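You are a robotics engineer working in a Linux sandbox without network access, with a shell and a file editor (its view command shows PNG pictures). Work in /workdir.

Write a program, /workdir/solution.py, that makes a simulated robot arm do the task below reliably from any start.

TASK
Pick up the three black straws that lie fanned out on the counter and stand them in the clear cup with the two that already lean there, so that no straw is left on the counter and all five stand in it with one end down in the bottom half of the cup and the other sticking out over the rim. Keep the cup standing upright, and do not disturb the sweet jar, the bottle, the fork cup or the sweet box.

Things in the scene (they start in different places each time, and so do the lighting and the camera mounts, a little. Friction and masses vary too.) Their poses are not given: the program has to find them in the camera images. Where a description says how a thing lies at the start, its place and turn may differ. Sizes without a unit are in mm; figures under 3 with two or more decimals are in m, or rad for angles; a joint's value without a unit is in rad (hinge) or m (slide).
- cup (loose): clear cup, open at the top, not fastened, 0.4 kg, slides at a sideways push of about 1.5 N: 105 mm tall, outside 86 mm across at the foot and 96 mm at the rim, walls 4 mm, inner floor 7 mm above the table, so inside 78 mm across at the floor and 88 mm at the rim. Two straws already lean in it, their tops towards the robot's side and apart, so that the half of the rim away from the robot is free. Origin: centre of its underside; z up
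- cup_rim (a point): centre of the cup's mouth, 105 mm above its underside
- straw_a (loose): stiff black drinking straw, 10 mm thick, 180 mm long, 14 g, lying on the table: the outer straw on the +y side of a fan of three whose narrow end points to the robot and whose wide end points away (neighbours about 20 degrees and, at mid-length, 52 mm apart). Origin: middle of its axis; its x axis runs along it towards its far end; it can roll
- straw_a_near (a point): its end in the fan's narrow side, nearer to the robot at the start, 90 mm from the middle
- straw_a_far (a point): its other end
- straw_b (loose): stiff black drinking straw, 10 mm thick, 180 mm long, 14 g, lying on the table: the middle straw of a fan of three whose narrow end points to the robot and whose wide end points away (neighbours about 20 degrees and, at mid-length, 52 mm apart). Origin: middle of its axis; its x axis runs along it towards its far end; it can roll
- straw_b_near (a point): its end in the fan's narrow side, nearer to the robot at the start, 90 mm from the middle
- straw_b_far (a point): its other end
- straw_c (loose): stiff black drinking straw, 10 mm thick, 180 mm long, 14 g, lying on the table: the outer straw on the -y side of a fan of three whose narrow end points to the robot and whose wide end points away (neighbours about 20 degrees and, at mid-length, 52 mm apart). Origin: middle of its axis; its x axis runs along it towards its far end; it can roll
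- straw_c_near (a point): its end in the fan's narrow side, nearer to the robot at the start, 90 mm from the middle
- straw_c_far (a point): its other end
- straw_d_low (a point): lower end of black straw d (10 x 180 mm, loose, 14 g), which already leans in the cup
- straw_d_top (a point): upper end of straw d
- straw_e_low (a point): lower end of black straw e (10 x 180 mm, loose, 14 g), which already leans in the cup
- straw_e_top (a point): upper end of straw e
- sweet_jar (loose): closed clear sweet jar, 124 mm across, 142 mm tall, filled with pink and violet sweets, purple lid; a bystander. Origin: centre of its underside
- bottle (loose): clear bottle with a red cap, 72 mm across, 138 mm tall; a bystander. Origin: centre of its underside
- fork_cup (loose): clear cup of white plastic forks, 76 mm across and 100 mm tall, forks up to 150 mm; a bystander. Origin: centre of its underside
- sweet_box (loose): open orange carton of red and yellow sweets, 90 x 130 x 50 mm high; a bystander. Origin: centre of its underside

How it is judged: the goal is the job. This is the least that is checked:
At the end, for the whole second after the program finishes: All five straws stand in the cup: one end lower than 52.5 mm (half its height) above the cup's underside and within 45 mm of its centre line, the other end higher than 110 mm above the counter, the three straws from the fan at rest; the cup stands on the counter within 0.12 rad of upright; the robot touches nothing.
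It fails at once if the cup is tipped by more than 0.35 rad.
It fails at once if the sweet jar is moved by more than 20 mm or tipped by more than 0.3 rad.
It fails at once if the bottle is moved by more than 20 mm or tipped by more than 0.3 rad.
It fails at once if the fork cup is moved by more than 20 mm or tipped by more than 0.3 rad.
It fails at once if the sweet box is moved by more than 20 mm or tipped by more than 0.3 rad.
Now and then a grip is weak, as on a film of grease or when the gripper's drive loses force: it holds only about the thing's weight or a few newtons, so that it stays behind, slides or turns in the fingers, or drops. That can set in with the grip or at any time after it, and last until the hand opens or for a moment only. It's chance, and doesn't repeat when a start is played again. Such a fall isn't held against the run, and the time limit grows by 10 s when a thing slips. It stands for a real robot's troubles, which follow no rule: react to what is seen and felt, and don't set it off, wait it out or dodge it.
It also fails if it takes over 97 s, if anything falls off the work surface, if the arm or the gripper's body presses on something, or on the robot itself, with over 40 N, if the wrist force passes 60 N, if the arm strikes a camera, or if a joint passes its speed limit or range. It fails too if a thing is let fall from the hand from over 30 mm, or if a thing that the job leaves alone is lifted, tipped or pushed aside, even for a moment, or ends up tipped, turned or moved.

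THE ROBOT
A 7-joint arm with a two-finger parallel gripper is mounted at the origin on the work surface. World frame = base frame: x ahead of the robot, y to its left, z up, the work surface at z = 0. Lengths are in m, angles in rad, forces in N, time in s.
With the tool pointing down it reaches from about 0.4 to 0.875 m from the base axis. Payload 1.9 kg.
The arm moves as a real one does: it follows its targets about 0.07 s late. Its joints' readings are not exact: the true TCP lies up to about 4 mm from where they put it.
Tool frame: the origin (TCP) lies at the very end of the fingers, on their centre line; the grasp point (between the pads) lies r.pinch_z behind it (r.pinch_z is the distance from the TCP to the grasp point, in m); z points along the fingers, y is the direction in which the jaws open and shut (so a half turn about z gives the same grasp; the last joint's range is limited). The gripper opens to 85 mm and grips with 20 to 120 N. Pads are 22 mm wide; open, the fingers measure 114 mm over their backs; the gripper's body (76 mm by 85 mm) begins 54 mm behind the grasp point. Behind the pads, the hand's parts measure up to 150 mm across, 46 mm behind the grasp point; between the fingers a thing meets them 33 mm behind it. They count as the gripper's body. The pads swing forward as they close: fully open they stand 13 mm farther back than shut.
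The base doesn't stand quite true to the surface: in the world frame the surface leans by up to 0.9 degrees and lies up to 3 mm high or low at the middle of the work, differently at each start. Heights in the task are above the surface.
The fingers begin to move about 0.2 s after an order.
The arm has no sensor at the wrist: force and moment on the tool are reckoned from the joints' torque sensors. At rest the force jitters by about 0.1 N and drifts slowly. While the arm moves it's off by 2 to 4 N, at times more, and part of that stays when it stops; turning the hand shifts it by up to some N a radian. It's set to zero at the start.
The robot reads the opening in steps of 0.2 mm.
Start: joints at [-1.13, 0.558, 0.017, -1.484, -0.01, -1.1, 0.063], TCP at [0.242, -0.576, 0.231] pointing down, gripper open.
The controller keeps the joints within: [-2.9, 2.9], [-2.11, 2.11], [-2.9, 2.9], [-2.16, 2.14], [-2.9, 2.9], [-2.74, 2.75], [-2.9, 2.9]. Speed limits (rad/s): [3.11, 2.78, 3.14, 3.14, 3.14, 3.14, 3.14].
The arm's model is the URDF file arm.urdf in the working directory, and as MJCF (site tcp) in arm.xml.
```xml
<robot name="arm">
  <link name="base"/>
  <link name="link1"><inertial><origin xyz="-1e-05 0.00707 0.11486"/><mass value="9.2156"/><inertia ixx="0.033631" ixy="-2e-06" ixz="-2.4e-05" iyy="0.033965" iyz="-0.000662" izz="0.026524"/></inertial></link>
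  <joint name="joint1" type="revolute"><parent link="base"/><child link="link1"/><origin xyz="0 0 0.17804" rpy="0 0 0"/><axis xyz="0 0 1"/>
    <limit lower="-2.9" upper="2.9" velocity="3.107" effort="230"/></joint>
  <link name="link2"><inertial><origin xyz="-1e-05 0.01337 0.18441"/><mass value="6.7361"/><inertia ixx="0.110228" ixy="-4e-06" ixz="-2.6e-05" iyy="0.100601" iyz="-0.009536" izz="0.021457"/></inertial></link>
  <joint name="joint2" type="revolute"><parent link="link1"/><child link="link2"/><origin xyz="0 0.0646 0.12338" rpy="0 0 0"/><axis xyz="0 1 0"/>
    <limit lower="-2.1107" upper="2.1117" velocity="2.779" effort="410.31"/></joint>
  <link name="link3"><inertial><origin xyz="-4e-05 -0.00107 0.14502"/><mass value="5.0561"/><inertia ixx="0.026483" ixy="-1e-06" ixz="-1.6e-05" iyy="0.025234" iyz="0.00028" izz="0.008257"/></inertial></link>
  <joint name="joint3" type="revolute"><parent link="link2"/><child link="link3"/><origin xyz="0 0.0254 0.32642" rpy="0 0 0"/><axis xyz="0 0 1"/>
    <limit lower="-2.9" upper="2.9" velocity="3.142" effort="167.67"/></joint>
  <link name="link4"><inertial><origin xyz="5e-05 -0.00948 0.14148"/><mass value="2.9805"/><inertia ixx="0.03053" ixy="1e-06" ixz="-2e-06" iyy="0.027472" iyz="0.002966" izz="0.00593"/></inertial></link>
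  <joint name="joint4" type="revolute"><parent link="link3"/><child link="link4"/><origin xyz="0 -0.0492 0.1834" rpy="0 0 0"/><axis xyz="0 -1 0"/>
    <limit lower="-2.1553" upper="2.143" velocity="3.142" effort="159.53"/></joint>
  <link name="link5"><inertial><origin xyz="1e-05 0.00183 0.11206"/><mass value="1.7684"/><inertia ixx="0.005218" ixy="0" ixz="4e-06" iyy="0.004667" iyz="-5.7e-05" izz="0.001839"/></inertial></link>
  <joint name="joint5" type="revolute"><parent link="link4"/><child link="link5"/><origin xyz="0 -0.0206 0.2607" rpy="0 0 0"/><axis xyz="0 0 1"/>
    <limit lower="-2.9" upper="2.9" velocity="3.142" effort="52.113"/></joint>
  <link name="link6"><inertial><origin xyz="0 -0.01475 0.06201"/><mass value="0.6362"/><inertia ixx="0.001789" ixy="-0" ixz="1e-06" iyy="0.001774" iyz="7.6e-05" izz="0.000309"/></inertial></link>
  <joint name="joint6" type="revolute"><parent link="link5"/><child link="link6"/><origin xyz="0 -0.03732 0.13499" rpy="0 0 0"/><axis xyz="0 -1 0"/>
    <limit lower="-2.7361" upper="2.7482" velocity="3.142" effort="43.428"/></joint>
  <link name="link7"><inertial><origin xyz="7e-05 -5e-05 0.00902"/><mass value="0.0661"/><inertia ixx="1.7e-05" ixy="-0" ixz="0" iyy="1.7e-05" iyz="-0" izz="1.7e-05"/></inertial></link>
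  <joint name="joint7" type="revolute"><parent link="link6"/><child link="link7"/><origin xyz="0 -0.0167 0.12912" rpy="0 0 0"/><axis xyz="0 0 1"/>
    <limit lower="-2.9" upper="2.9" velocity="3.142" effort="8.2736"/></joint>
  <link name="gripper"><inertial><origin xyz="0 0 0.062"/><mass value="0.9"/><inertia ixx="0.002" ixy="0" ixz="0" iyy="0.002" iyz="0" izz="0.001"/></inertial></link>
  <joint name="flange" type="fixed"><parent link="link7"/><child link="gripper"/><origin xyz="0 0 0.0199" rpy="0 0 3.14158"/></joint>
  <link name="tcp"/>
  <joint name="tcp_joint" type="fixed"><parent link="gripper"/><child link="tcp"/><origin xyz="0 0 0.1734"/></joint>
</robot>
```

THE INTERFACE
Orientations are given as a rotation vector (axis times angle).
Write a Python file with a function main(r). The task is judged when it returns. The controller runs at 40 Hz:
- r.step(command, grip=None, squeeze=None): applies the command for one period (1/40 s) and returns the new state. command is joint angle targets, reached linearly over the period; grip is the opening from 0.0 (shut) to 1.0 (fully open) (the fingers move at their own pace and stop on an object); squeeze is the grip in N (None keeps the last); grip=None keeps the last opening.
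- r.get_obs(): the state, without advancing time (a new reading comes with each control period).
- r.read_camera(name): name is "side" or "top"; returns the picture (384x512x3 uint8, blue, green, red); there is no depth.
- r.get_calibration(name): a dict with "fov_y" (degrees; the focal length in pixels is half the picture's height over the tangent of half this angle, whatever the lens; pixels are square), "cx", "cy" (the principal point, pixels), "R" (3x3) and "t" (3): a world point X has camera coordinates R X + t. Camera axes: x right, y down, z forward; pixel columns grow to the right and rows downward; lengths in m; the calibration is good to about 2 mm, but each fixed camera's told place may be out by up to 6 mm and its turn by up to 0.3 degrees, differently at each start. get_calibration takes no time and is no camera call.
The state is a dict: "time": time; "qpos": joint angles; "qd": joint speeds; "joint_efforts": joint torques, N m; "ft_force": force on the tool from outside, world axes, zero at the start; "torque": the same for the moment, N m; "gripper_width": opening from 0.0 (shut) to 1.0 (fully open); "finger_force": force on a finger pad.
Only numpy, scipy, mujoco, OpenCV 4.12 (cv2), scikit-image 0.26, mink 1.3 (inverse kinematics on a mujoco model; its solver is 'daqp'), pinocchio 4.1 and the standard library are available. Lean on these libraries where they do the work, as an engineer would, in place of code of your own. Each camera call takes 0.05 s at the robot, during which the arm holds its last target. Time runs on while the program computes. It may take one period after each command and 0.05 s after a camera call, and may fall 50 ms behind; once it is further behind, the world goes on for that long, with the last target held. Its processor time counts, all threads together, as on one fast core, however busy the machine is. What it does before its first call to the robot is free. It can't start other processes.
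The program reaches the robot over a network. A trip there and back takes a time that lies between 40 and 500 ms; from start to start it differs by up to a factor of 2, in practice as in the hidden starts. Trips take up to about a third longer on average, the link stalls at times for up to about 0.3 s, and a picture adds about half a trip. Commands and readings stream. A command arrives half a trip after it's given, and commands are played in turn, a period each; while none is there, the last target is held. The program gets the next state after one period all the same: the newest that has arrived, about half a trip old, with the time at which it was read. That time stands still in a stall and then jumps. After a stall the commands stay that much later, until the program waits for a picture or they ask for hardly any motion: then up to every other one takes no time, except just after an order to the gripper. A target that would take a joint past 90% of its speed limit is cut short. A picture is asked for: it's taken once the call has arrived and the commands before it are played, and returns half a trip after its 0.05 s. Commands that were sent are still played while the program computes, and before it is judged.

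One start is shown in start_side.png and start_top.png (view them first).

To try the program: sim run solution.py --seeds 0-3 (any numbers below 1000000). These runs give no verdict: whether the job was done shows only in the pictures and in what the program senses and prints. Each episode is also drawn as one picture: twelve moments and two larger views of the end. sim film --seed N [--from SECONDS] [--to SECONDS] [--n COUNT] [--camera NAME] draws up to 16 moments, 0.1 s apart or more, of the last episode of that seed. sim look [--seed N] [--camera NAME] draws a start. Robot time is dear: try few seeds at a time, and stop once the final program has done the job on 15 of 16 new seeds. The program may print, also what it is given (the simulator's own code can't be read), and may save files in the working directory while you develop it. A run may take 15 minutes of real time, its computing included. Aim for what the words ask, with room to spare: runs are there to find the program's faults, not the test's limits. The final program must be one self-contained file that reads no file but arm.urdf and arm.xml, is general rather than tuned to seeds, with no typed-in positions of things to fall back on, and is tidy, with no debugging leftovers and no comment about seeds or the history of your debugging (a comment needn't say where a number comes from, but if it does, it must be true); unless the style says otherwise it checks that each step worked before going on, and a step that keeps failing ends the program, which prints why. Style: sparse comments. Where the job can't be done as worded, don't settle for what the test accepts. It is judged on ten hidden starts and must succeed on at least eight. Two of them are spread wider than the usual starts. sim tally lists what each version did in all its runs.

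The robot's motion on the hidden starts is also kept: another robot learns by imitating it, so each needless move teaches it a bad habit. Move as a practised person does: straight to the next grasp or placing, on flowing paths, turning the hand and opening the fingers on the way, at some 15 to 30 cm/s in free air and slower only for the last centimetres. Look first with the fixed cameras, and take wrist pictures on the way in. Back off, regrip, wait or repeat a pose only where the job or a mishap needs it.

View /workdir/start_side.png

View /workdir/start_top.png

```bash
cd /workdir; ls -la; cat arm.xml; sim --help; nproc
```

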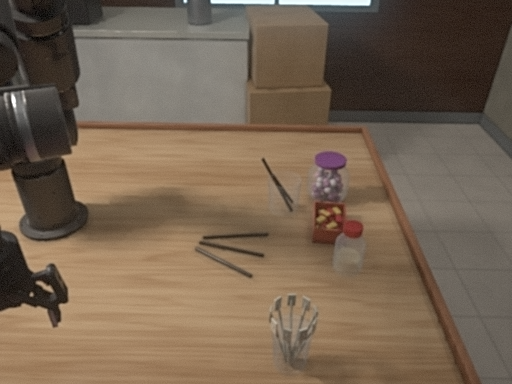

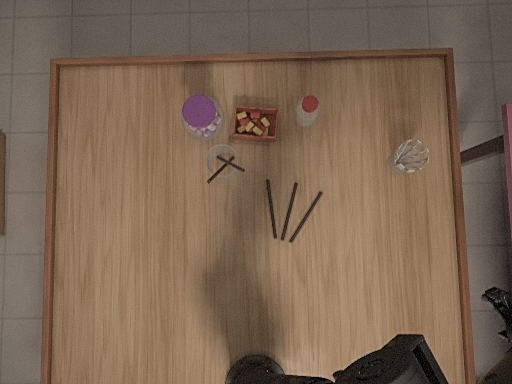

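```text
total 544
drwxr-xr-x  3 agent agent   4096 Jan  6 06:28 .
drwxr-xr-x 23 root  root    4096 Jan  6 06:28 ..
-rw-r--r--  1 agent agent   3485 Jan  1  1970 arm.urdf
-rw-r--r--  1 agent agent   2421 Jan  1  1970 arm.xml
drwxr-xr-x  2 agent agent   4096 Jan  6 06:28 pics
-rw-r--r--  1 agent agent 268799 Jan  1  1970 start_side.png
-rw-r--r--  1 agent agent 263075 Jan  1  1970 start_top.png
<mujoco model="arm">
  <compiler angle="radian" eulerseq="XYZ"/>
  <worldbody>
    <body name="link1" pos="0 0 0.17804" euler="0 0 0">
      <joint name="joint1" axis="0 0 1" range="-2.9 2.9" armature="7.27"/>
      <inertial pos="-1e-05 0.00707 0.11486" mass="9.2156" fullinertia="0.033631 0.033965 0.026524 -2e-06 -2.4e-05 -0.000662"/>
      <body name="link2" pos="0 0.0646 0.12338" euler="0 0 0">
        <joint name="joint2" axis="0 1 0" range="-2.1107 2.1117" armature="19.7"/>
        <inertial pos="-1e-05 0.01337 0.18441" mass="6.7361" fullinertia="0.110228 0.100601 0.021457 -4e-06 -2.6e-05 -0.009536"/>
        <body name="link3" pos="0 0.0254 0.32642" euler="0 0 0">
          <joint name="joint3" axis="0 0 1" range="-2.9 2.9" armature="4.04"/>
          <inertial pos="-4e-05 -0.00107 0.14502" mass="5.0561" fullinertia="0.026483 0.025234 0.008257 -1e-06 -1.6e-05 0.00028"/>
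          <body name="link4" pos="0 -0.0492 0.1834" euler="0 0 0">
            <joint name="joint4" axis="0 -1 0" range="-2.1553 2.143" armature="2.44"/>
            <inertial pos="5e-05 -0.00948 0.14148" mass="2.9805" fullinertia="0.03053 0.027472 0.00593 1e-06 -2e-06 0.002966"/>
            <body name="link5" pos="0 -0.0206 0.2607" euler="0 0 0">
              <joint name="joint5" axis="0 0 1" range="-2.9 2.9" armature="0.251"/>
              <inertial pos="1e-05 0.00183 0.11206" mass="1.7684" fullinertia="0.005218 0.004667 0.001839 0 4e-06 -5.7e-05"/>
              <body name="link6" pos="0 -0.03732 0.13499" euler="0 0 0">
                <joint name="joint6" axis="0 -1 0" range="-2.7361 2.7482" armature="0.235"/>
                <inertial pos="0 -0.01475 0.06201" mass="0.6362" fullinertia="0.001789 0.001774 0.000309 -0 1e-06 7.6e-05"/>
                <body name="link7" pos="0 -0.0167 0.12912" euler="0 0 0">
                  <joint name="joint7" axis="0 0 1" range="-2.9 2.9" armature="0.0186"/>
                  <inertial pos="7e-05 -5e-05 0.00902" mass="0.0661" fullinertia="1.7e-05 1.7e-05 1.7e-05 -0 0 -0"/>
                  <body name="gripper" pos="0 0 0.0199" euler="0 0 3.14158">
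                    <inertial pos="0 0 0.062" mass="0.9" diaginertia="0.002 0.002 0.001"/>
                    <site name="tcp" pos="0 0 0.1734"/>
                  </body>
                </body>
              </body>
            </body>
          </body>
        </body>
      </body>
    </body>
  </worldbody>
</mujoco>usage: sim [-h] {run,look,film,tally} ...

positional arguments:
  {run,look,film,tally}

options:
  -h, --help            show this help message and exit
4
```

```bash
cd /workdir; for c in run look film tally; do sim $c --help; done; ls pics
cat > probe.py <<'E'
import numpy as np, cv2, pickle, time, os
def main(r):
    print([a for a in dir(r) if not a.startswith('_')], r.pinch_z)
    o=r.get_obs(); print(o)
    d={'obs':o}
    for n in ('top','side'):
        d[n]=[r.read_camera(n) for _ in range(3)]; d[n+'_cal']=r.get_calibration(n); print(d[n+'_cal'], r.get_obs()['time'])
    os.makedirs('data',exist_ok=True)
    pickle.dump(d,open('data/p%d.pkl'%(int(abs(d['top_cal']['t'][0])*1e7)),'wb'))
E
sim run probe.py --seeds 0-1; ls data pics
```

```text
usage: sim run [-h] [--seeds SEEDS] [--film] program

positional arguments:
  program

options:
  -h, --help     show this help message and exit
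  --seeds SEEDS
  --film
usage: sim look [-h] [--seed SEED] [--camera CAMERA]

options:
  -h, --help       show this help message and exit
  --seed SEED
  --camera CAMERA
usage: sim film [-h] [--seed SEED] [--from START] [--to STOP] [--n N]
                [--camera CAMERA]

options:
  -h, --help       show this help message and exit
  --seed SEED
  --from START
  --to STOP
  --n N
  --camera CAMERA
usage: sim tally [-h] [program]

positional arguments:
  program

options:
  -h, --help  show this help message and exit
seed 0: ran (2.2 s)
  peaks (forces smoothed over 0.04 s; joint_speed as a share of its limit): {'wrist_N': 0.03, 'joint_speed': 0.0}
  printed:
    ['MotionError', 'get_calibration', 'get_obs', 'pinch_z', 'read_camera', 'step'] 0.0187
    {'time': 0.0, 'qpos': array([-1.12980007,  0.55887263,  0.0174087 , -1.48482556, -0.01020693,
           -1.09962137,  0.06261425]), 'qd': array([-0.00254401, -0.00111081, -0.002126  , -0.00032197,  0.00146827,
            0.00426804,  0.0001189 ]), 'joint_efforts': array([-2.58545023e-01, -5.04024028e+01, -2.46084948e+00,  1.50553157e+01,
           -7.27724040e-01,  1.12642031e-02,  4.40153086e-03]), 'ft_force': array([0., 0., 0.]), 'torque': array([-0.00343315, -0.00222069, -0.005164  ]), 'finger_force': 0.0, 'gripper_width': 1.0009133489461357}
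    {'fov_y': 49.526850720509486, 'cx': 258.3898437448003, 'cy': 189.16510360581898, 'R': array([[-0.0073292 , -0.99995263, -0.00640435],
           [-0.99114589,  0.00811345, -0.13252922],
           [ 0.1325749 ,  0.00537631, -0.99115841]]), 't': array([-0.03994708,  0.60498368,  1.17746088])} 0.4167
    {'fov_y': 47.863145651124434, 'cx': 255.6884889729822, 'cy': 194.5884590432036, 'R': array([[ 9.99973379e-01,  6.03879096e-04,  7.27165866e-03],
           [ 6.41132999e-03, -5.48521853e-01, -8.36111638e-01],
           [ 3.48375334e-03,  8.36136001e-01, -5.48511122e-01]]), 't': array([-0.59692963,  0.06930732,  1.23586932])} 0.8667
seed 1: ran (2.12 s)
  peaks (forces smoothed over 0.04 s; joint_speed as a share of its limit): {'wrist_N': 0.02, 'joint_speed': 0.0}
  printed:
    ['MotionError', 'get_calibration', 'get_obs', 'pinch_z', 'read_camera', 'step'] 0.0187
    {'time': 0.0, 'qpos': array([-1.1298149 ,  0.55888458,  0.01738602, -1.48483395, -0.0102081 ,
           -1.09959552,  0.06259606]), 'qd': array([-2.10231935e-03, -5.35606977e-05,  2.43219815e-03,  2.15319575e-03,
            1.51761067e-03,  1.98610682e-03,  8.29908829e-04]), 'joint_efforts': array([ 5.47067164e-01, -5.05388272e+01, -2.20110294e+00,  1.50303702e+01,
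           -6.92715004e-01,  6.81102542e-03,  4.33848945e-03]), 'ft_force': array([0., 0., 0.]), 'torque': array([ 0.00509589, -0.01165915,  0.00344948]), 'finger_force': 0.0, 'gripper_width': 1.0009133489461357}
    {'fov_y': 49.526850720509486, 'cx': 258.3898437448003, 'cy': 189.16510360581898, 'R': array([[-0.02035804, -0.99979187, -0.00132994],
           [-0.99150037,  0.02036014, -0.12850089],
           [ 0.12850122, -0.00129739, -0.9917085 ]]), 't': array([-0.01882191,  0.60003874,  1.20074838])} 0.3833
    {'fov_y': 47.863145651124434, 'cx': 255.6884889729822, 'cy': 194.5884590432036, 'R': array([[ 0.99918173, -0.01888953, -0.03576392],
           [-0.0401642 , -0.56758223, -0.82233646],
           [-0.00476542,  0.8231    , -0.56787647]]), 't': array([-0.59130147,  0.09783719,  1.2365835 ])} 0.7917
2 run
data:
p188219.pkl
p399470.pkl

pics:
```

```bash
cd /workdir; sim look --seed 2; sim look --seed 3 --camera top; ls pics . ; cat > v.py <<'E'
import pickle,glob,cv2,numpy as np
rows=[]
for f in sorted(glob.glob('data/p*.pkl')):
    d=pickle.load(open(f,'rb'))
    t=np.mean(d['top'],0); s=np.mean(d['side'],0)
    print(np.std(np.array(d['top'],float),0).mean())
    rows.append(np.hstack([cv2.resize(t[80:260,160:360],None,fx=4,fy=4,interpolation=cv2.INTER_CUBIC),cv2.resize(s[120:300,180:380],None,fx=4,fy=4,interpolation=cv2.INTER_CUBIC)]))
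cv2.imwrite('z.png',np.vstack(rows))
E
python3 v.py
```

View /workdir/z.png

```text
picture: /workdir/pics/look_1.png
picture: /workdir/pics/look_2.png
.:
arm.urdf
arm.xml
data
pics
probe.py
start_side.png
start_top.png

pics:
look_1.png
look_2.png
1.9728137730237545
1.7575436116149459
[ WARN:0@0.815] global loadsave.cpp:1063 imwrite_ Unsupported depth image for selected encoder is fallbacked to CV_8U.
```

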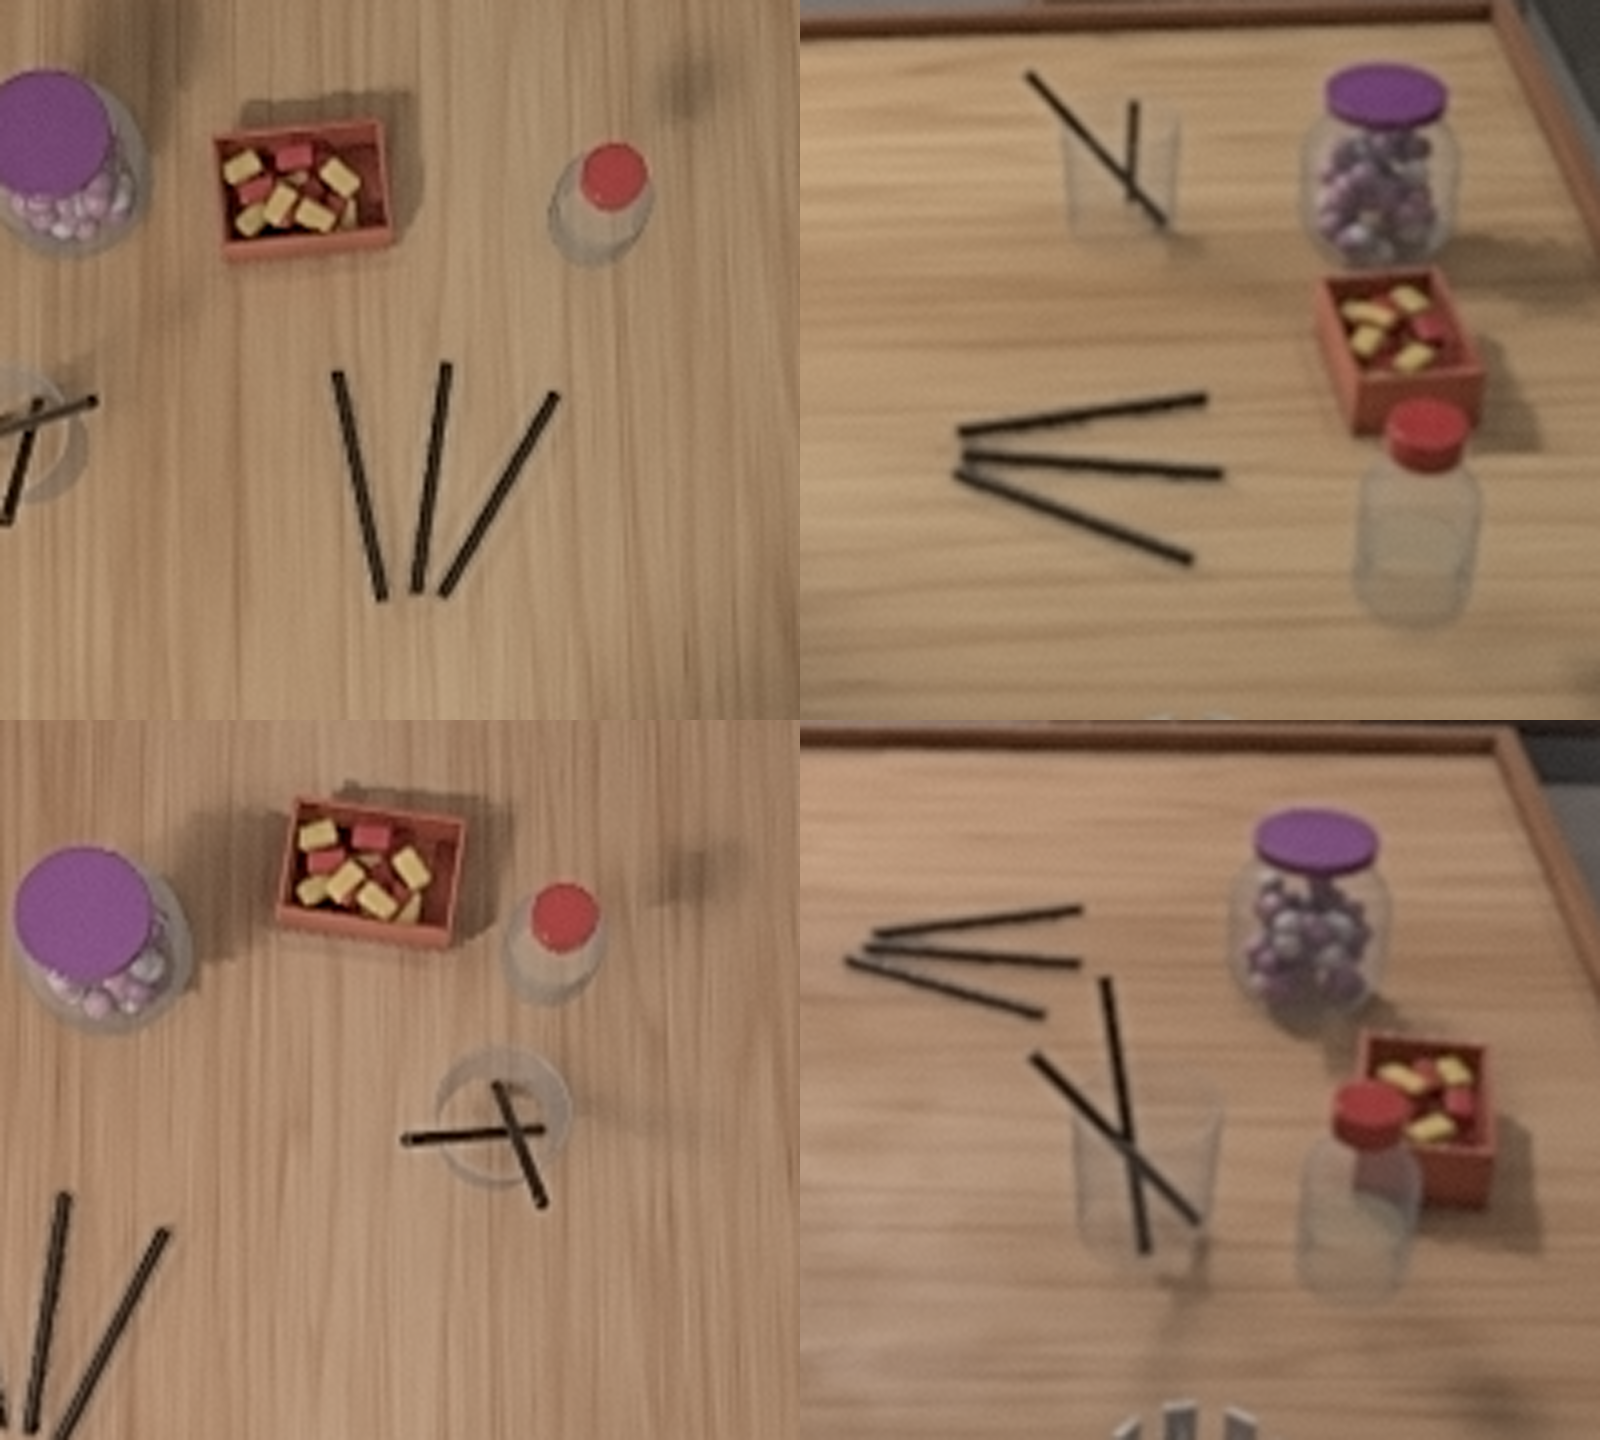

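```bash
cd /workdir; for s in $(seq 4 15); do sim look --seed $s --camera top;  sim look --seed $s --camera side; done >/dev/null; ls pics; python3 -c "
import cv2,numpy as np
print(cv2.imread('pics/look_1.png').shape,cv2.imread('pics/look_2.png').shape)
for k in (0,1):
  im=[cv2.imread('pics/look_%d.png'%(3+2*i+k)) for i in range(12)]
  cv2.imwrite('m%d.png'%k,np.vstack([np.hstack(im[i*4:i*4+4]) for i in range(3)]))
"; sim tally
```

View /workdir/m0.png

View /workdir/m1.png

```text
look_1.png
look_10.png
look_11.png
look_12.png
look_13.png
look_14.png
look_15.png
look_16.png
look_17.png
look_18.png
look_19.png
look_2.png
look_20.png
look_21.png
look_22.png
look_23.png
look_24.png
look_25.png
look_26.png
look_3.png
look_4.png
look_5.png
look_6.png
look_7.png
look_8.png
look_9.png
(384, 512, 3) (384, 512, 3)
version 1, probe.py: 2 runs, on seeds 0-1; peak wrist force 0 N, highest fall 0 mm, largest shift of a thing to be left alone 0 mm
The program as it stands hasn't run.
```

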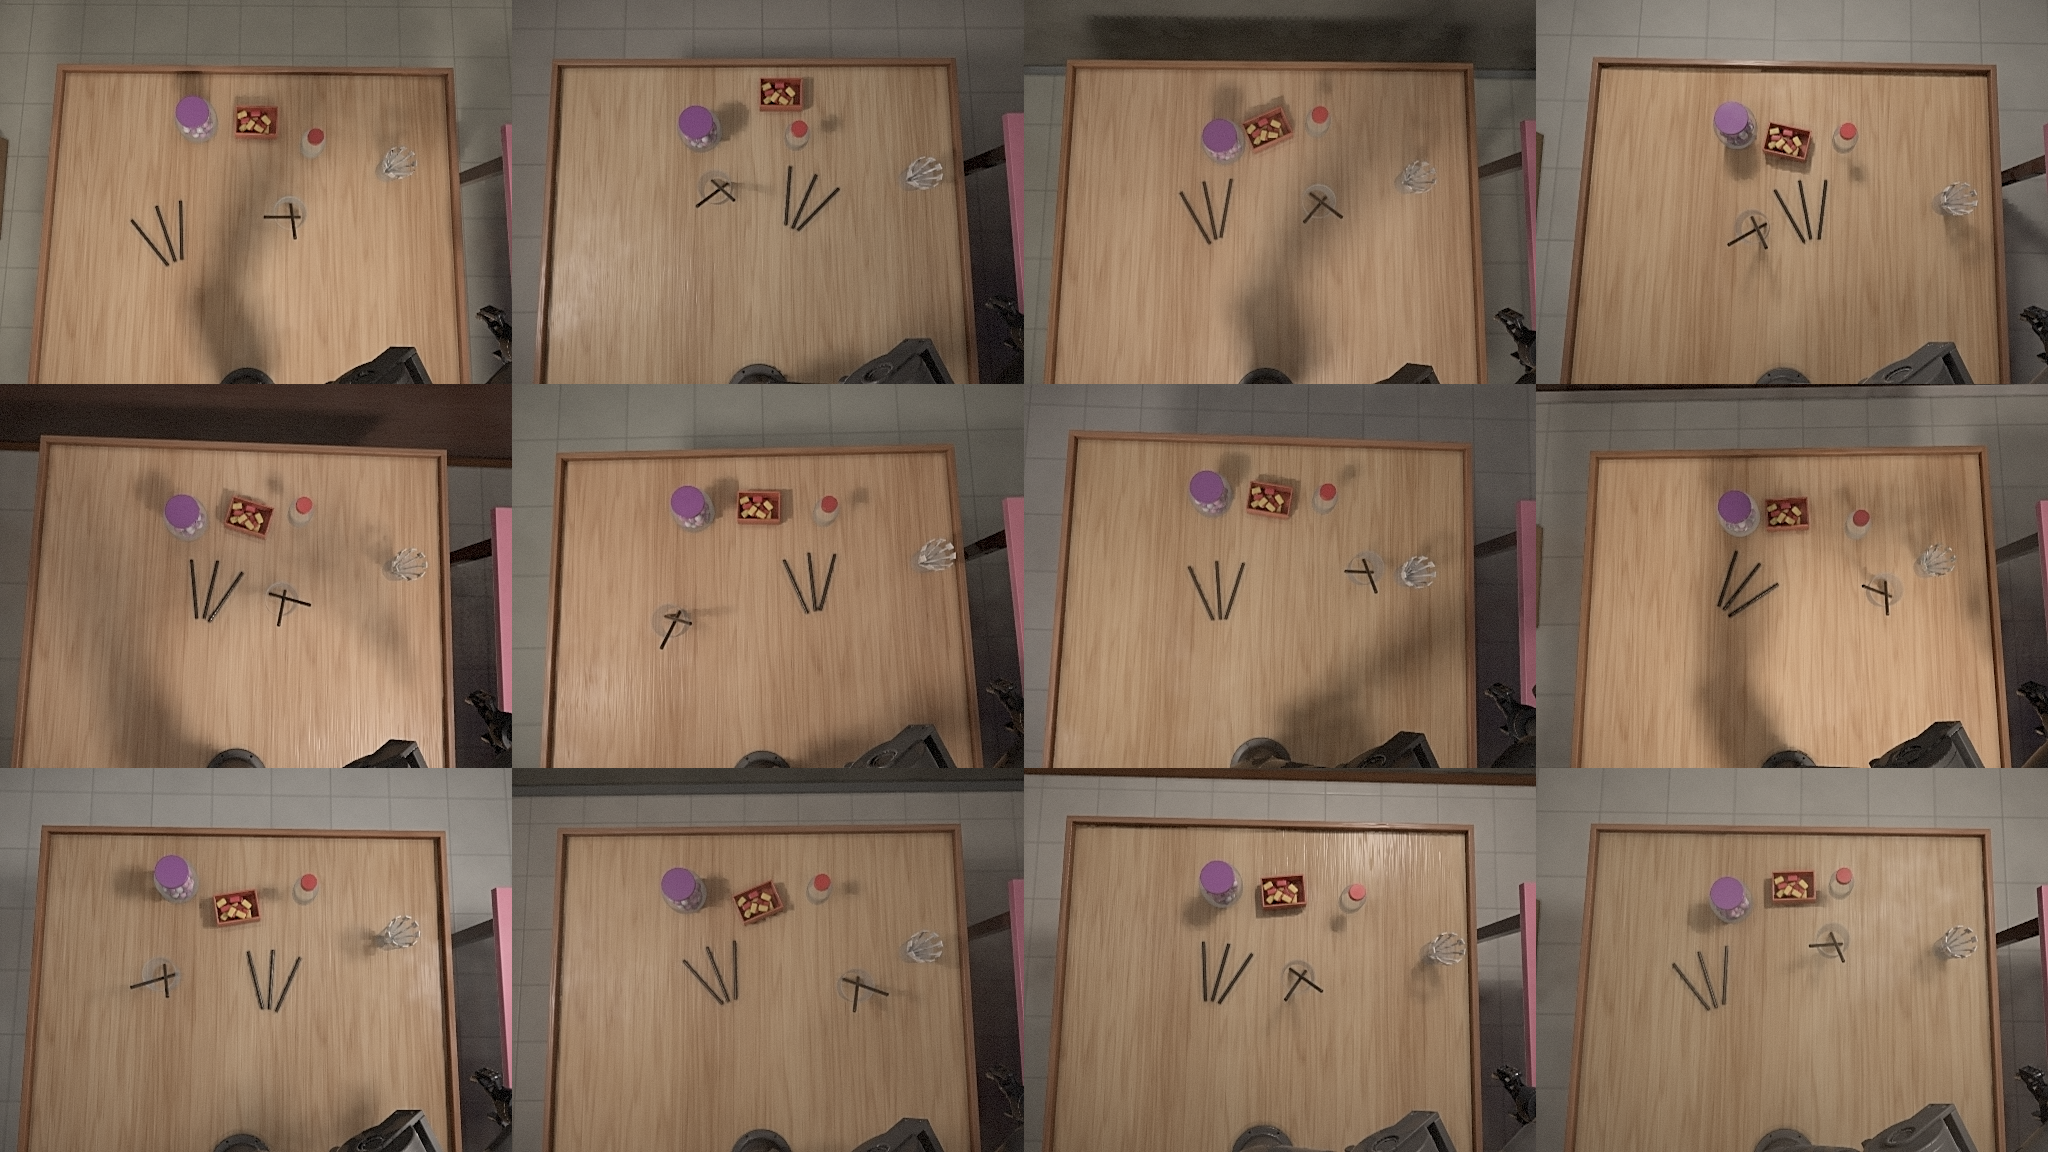

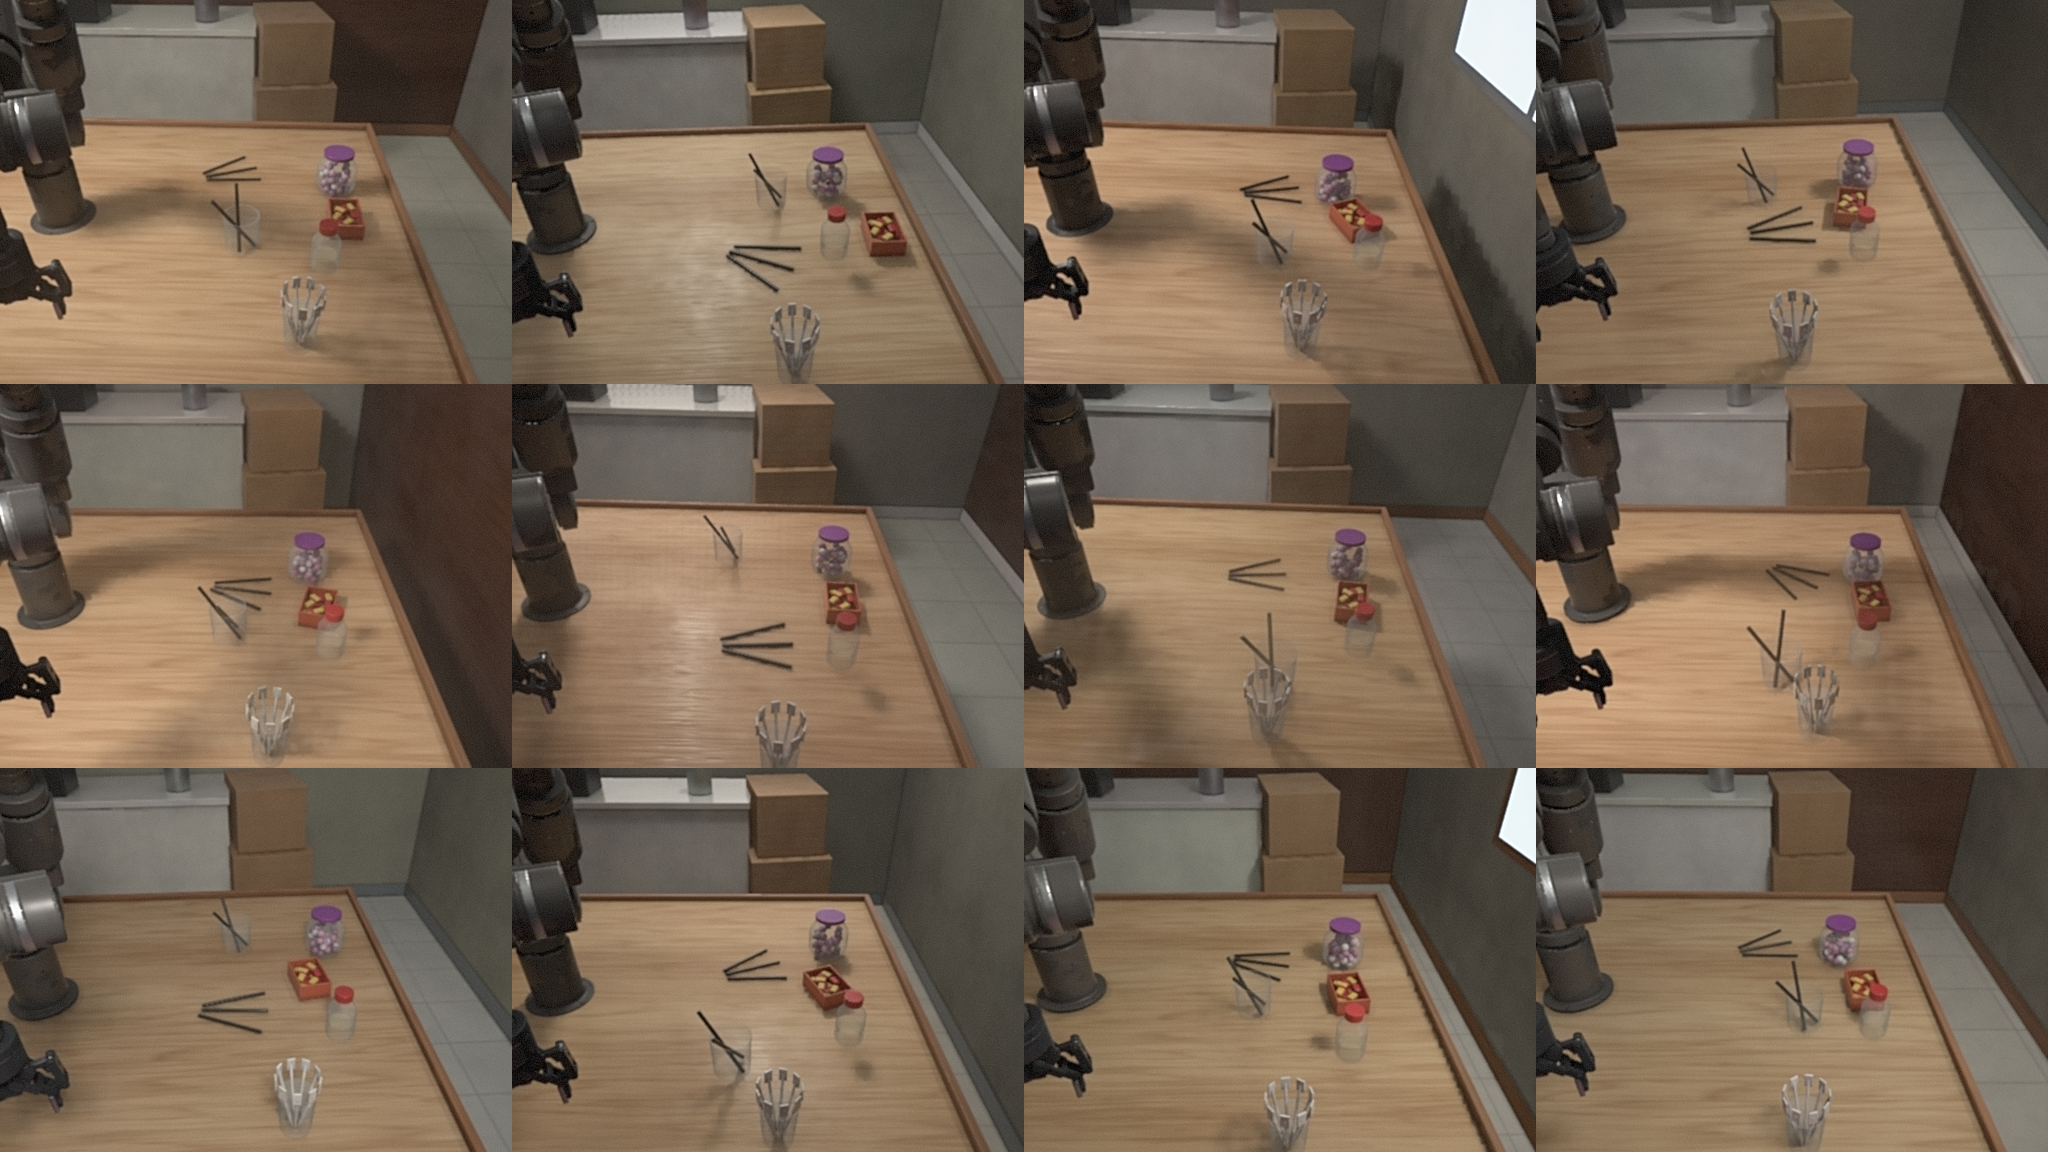

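```bash
cd /workdir; cat > probe.py <<'E'
import numpy as np, pickle, os
def main(r):
    d={}
    for n in ('top','side'):
        d[n]=[r.read_camera(n)]; d[n+'_cal']=r.get_calibration(n)
    f='data/p%d.pkl'%(int(abs(d['top_cal']['t'][0])*1e7)); print(f, r.get_obs()['time'])
    pickle.dump(d,open(f,'wb'))
E
mv data/p399470.pkl data/s0.pkl; mv data/p188219.pkl data/s1.pkl
for s in 5 7 8 9 10 11 14 15; do sim run probe.py --seeds $s | grep data; mv data/p*.pkl data/s$s.pkl; done
cat > v.py <<'E'
import pickle,glob,cv2,numpy as np
rows=[]
for s in (0,1,7,10,14,9):
    d=pickle.load(open('data/s%d.pkl'%s,'rb'))
    o=[]
    for n,sl in (('top',np.s_[70:280,110:450]),('side',np.s_[120:330,110:450])):
        im=cv2.GaussianBlur(d[n][0].astype(np.float32),(0,0),0.8)
        c=np.log(im[...,0]+5)-np.log(im[...,2]+5)
        c=c-np.median(c[sl])
        o.append(cv2.resize(np.clip(80+c*600,0,255)[sl],None,fx=1.5,fy=1.5))
        print(s,n,(-d[n+'_cal']['R'].T@d[n+'_cal']['t']).round(3))
    rows.append(np.hstack(o))
cv2.imwrite('z.png',np.hstack([np.vstack(rows[:3]),np.vstack(rows[3:])]).astype(np.uint8))
E
python3 v.py
```

View /workdir/z.png

```text
    data/p333256.pkl 0.2667
    data/p352324.pkl 0.2583
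    data/p699174.pkl 0.25
    data/p205985.pkl 0.2417
    data/p606875.pkl 0.275
    data/p175034.pkl 0.2583
    data/p535937.pkl 0.325
    data/p272800.pkl 0.2583
0 top [ 0.443 -0.051  1.247]
0 side [ 0.592 -0.995  0.74 ]
1 top [ 0.44  -0.029  1.268]
1 side [ 0.601 -0.973  0.762]
7 top [ 0.415 -0.055  1.249]
7 side [ 0.569 -1.002  0.755]
10 top [ 0.475 -0.045  1.277]
10 side [ 0.615 -0.973  0.779]
14 top [ 0.448 -0.024  1.262]
14 side [ 0.578 -0.988  0.769]
9 top [ 0.449 -0.024  1.271]
9 side [ 0.613 -0.968  0.772]
```

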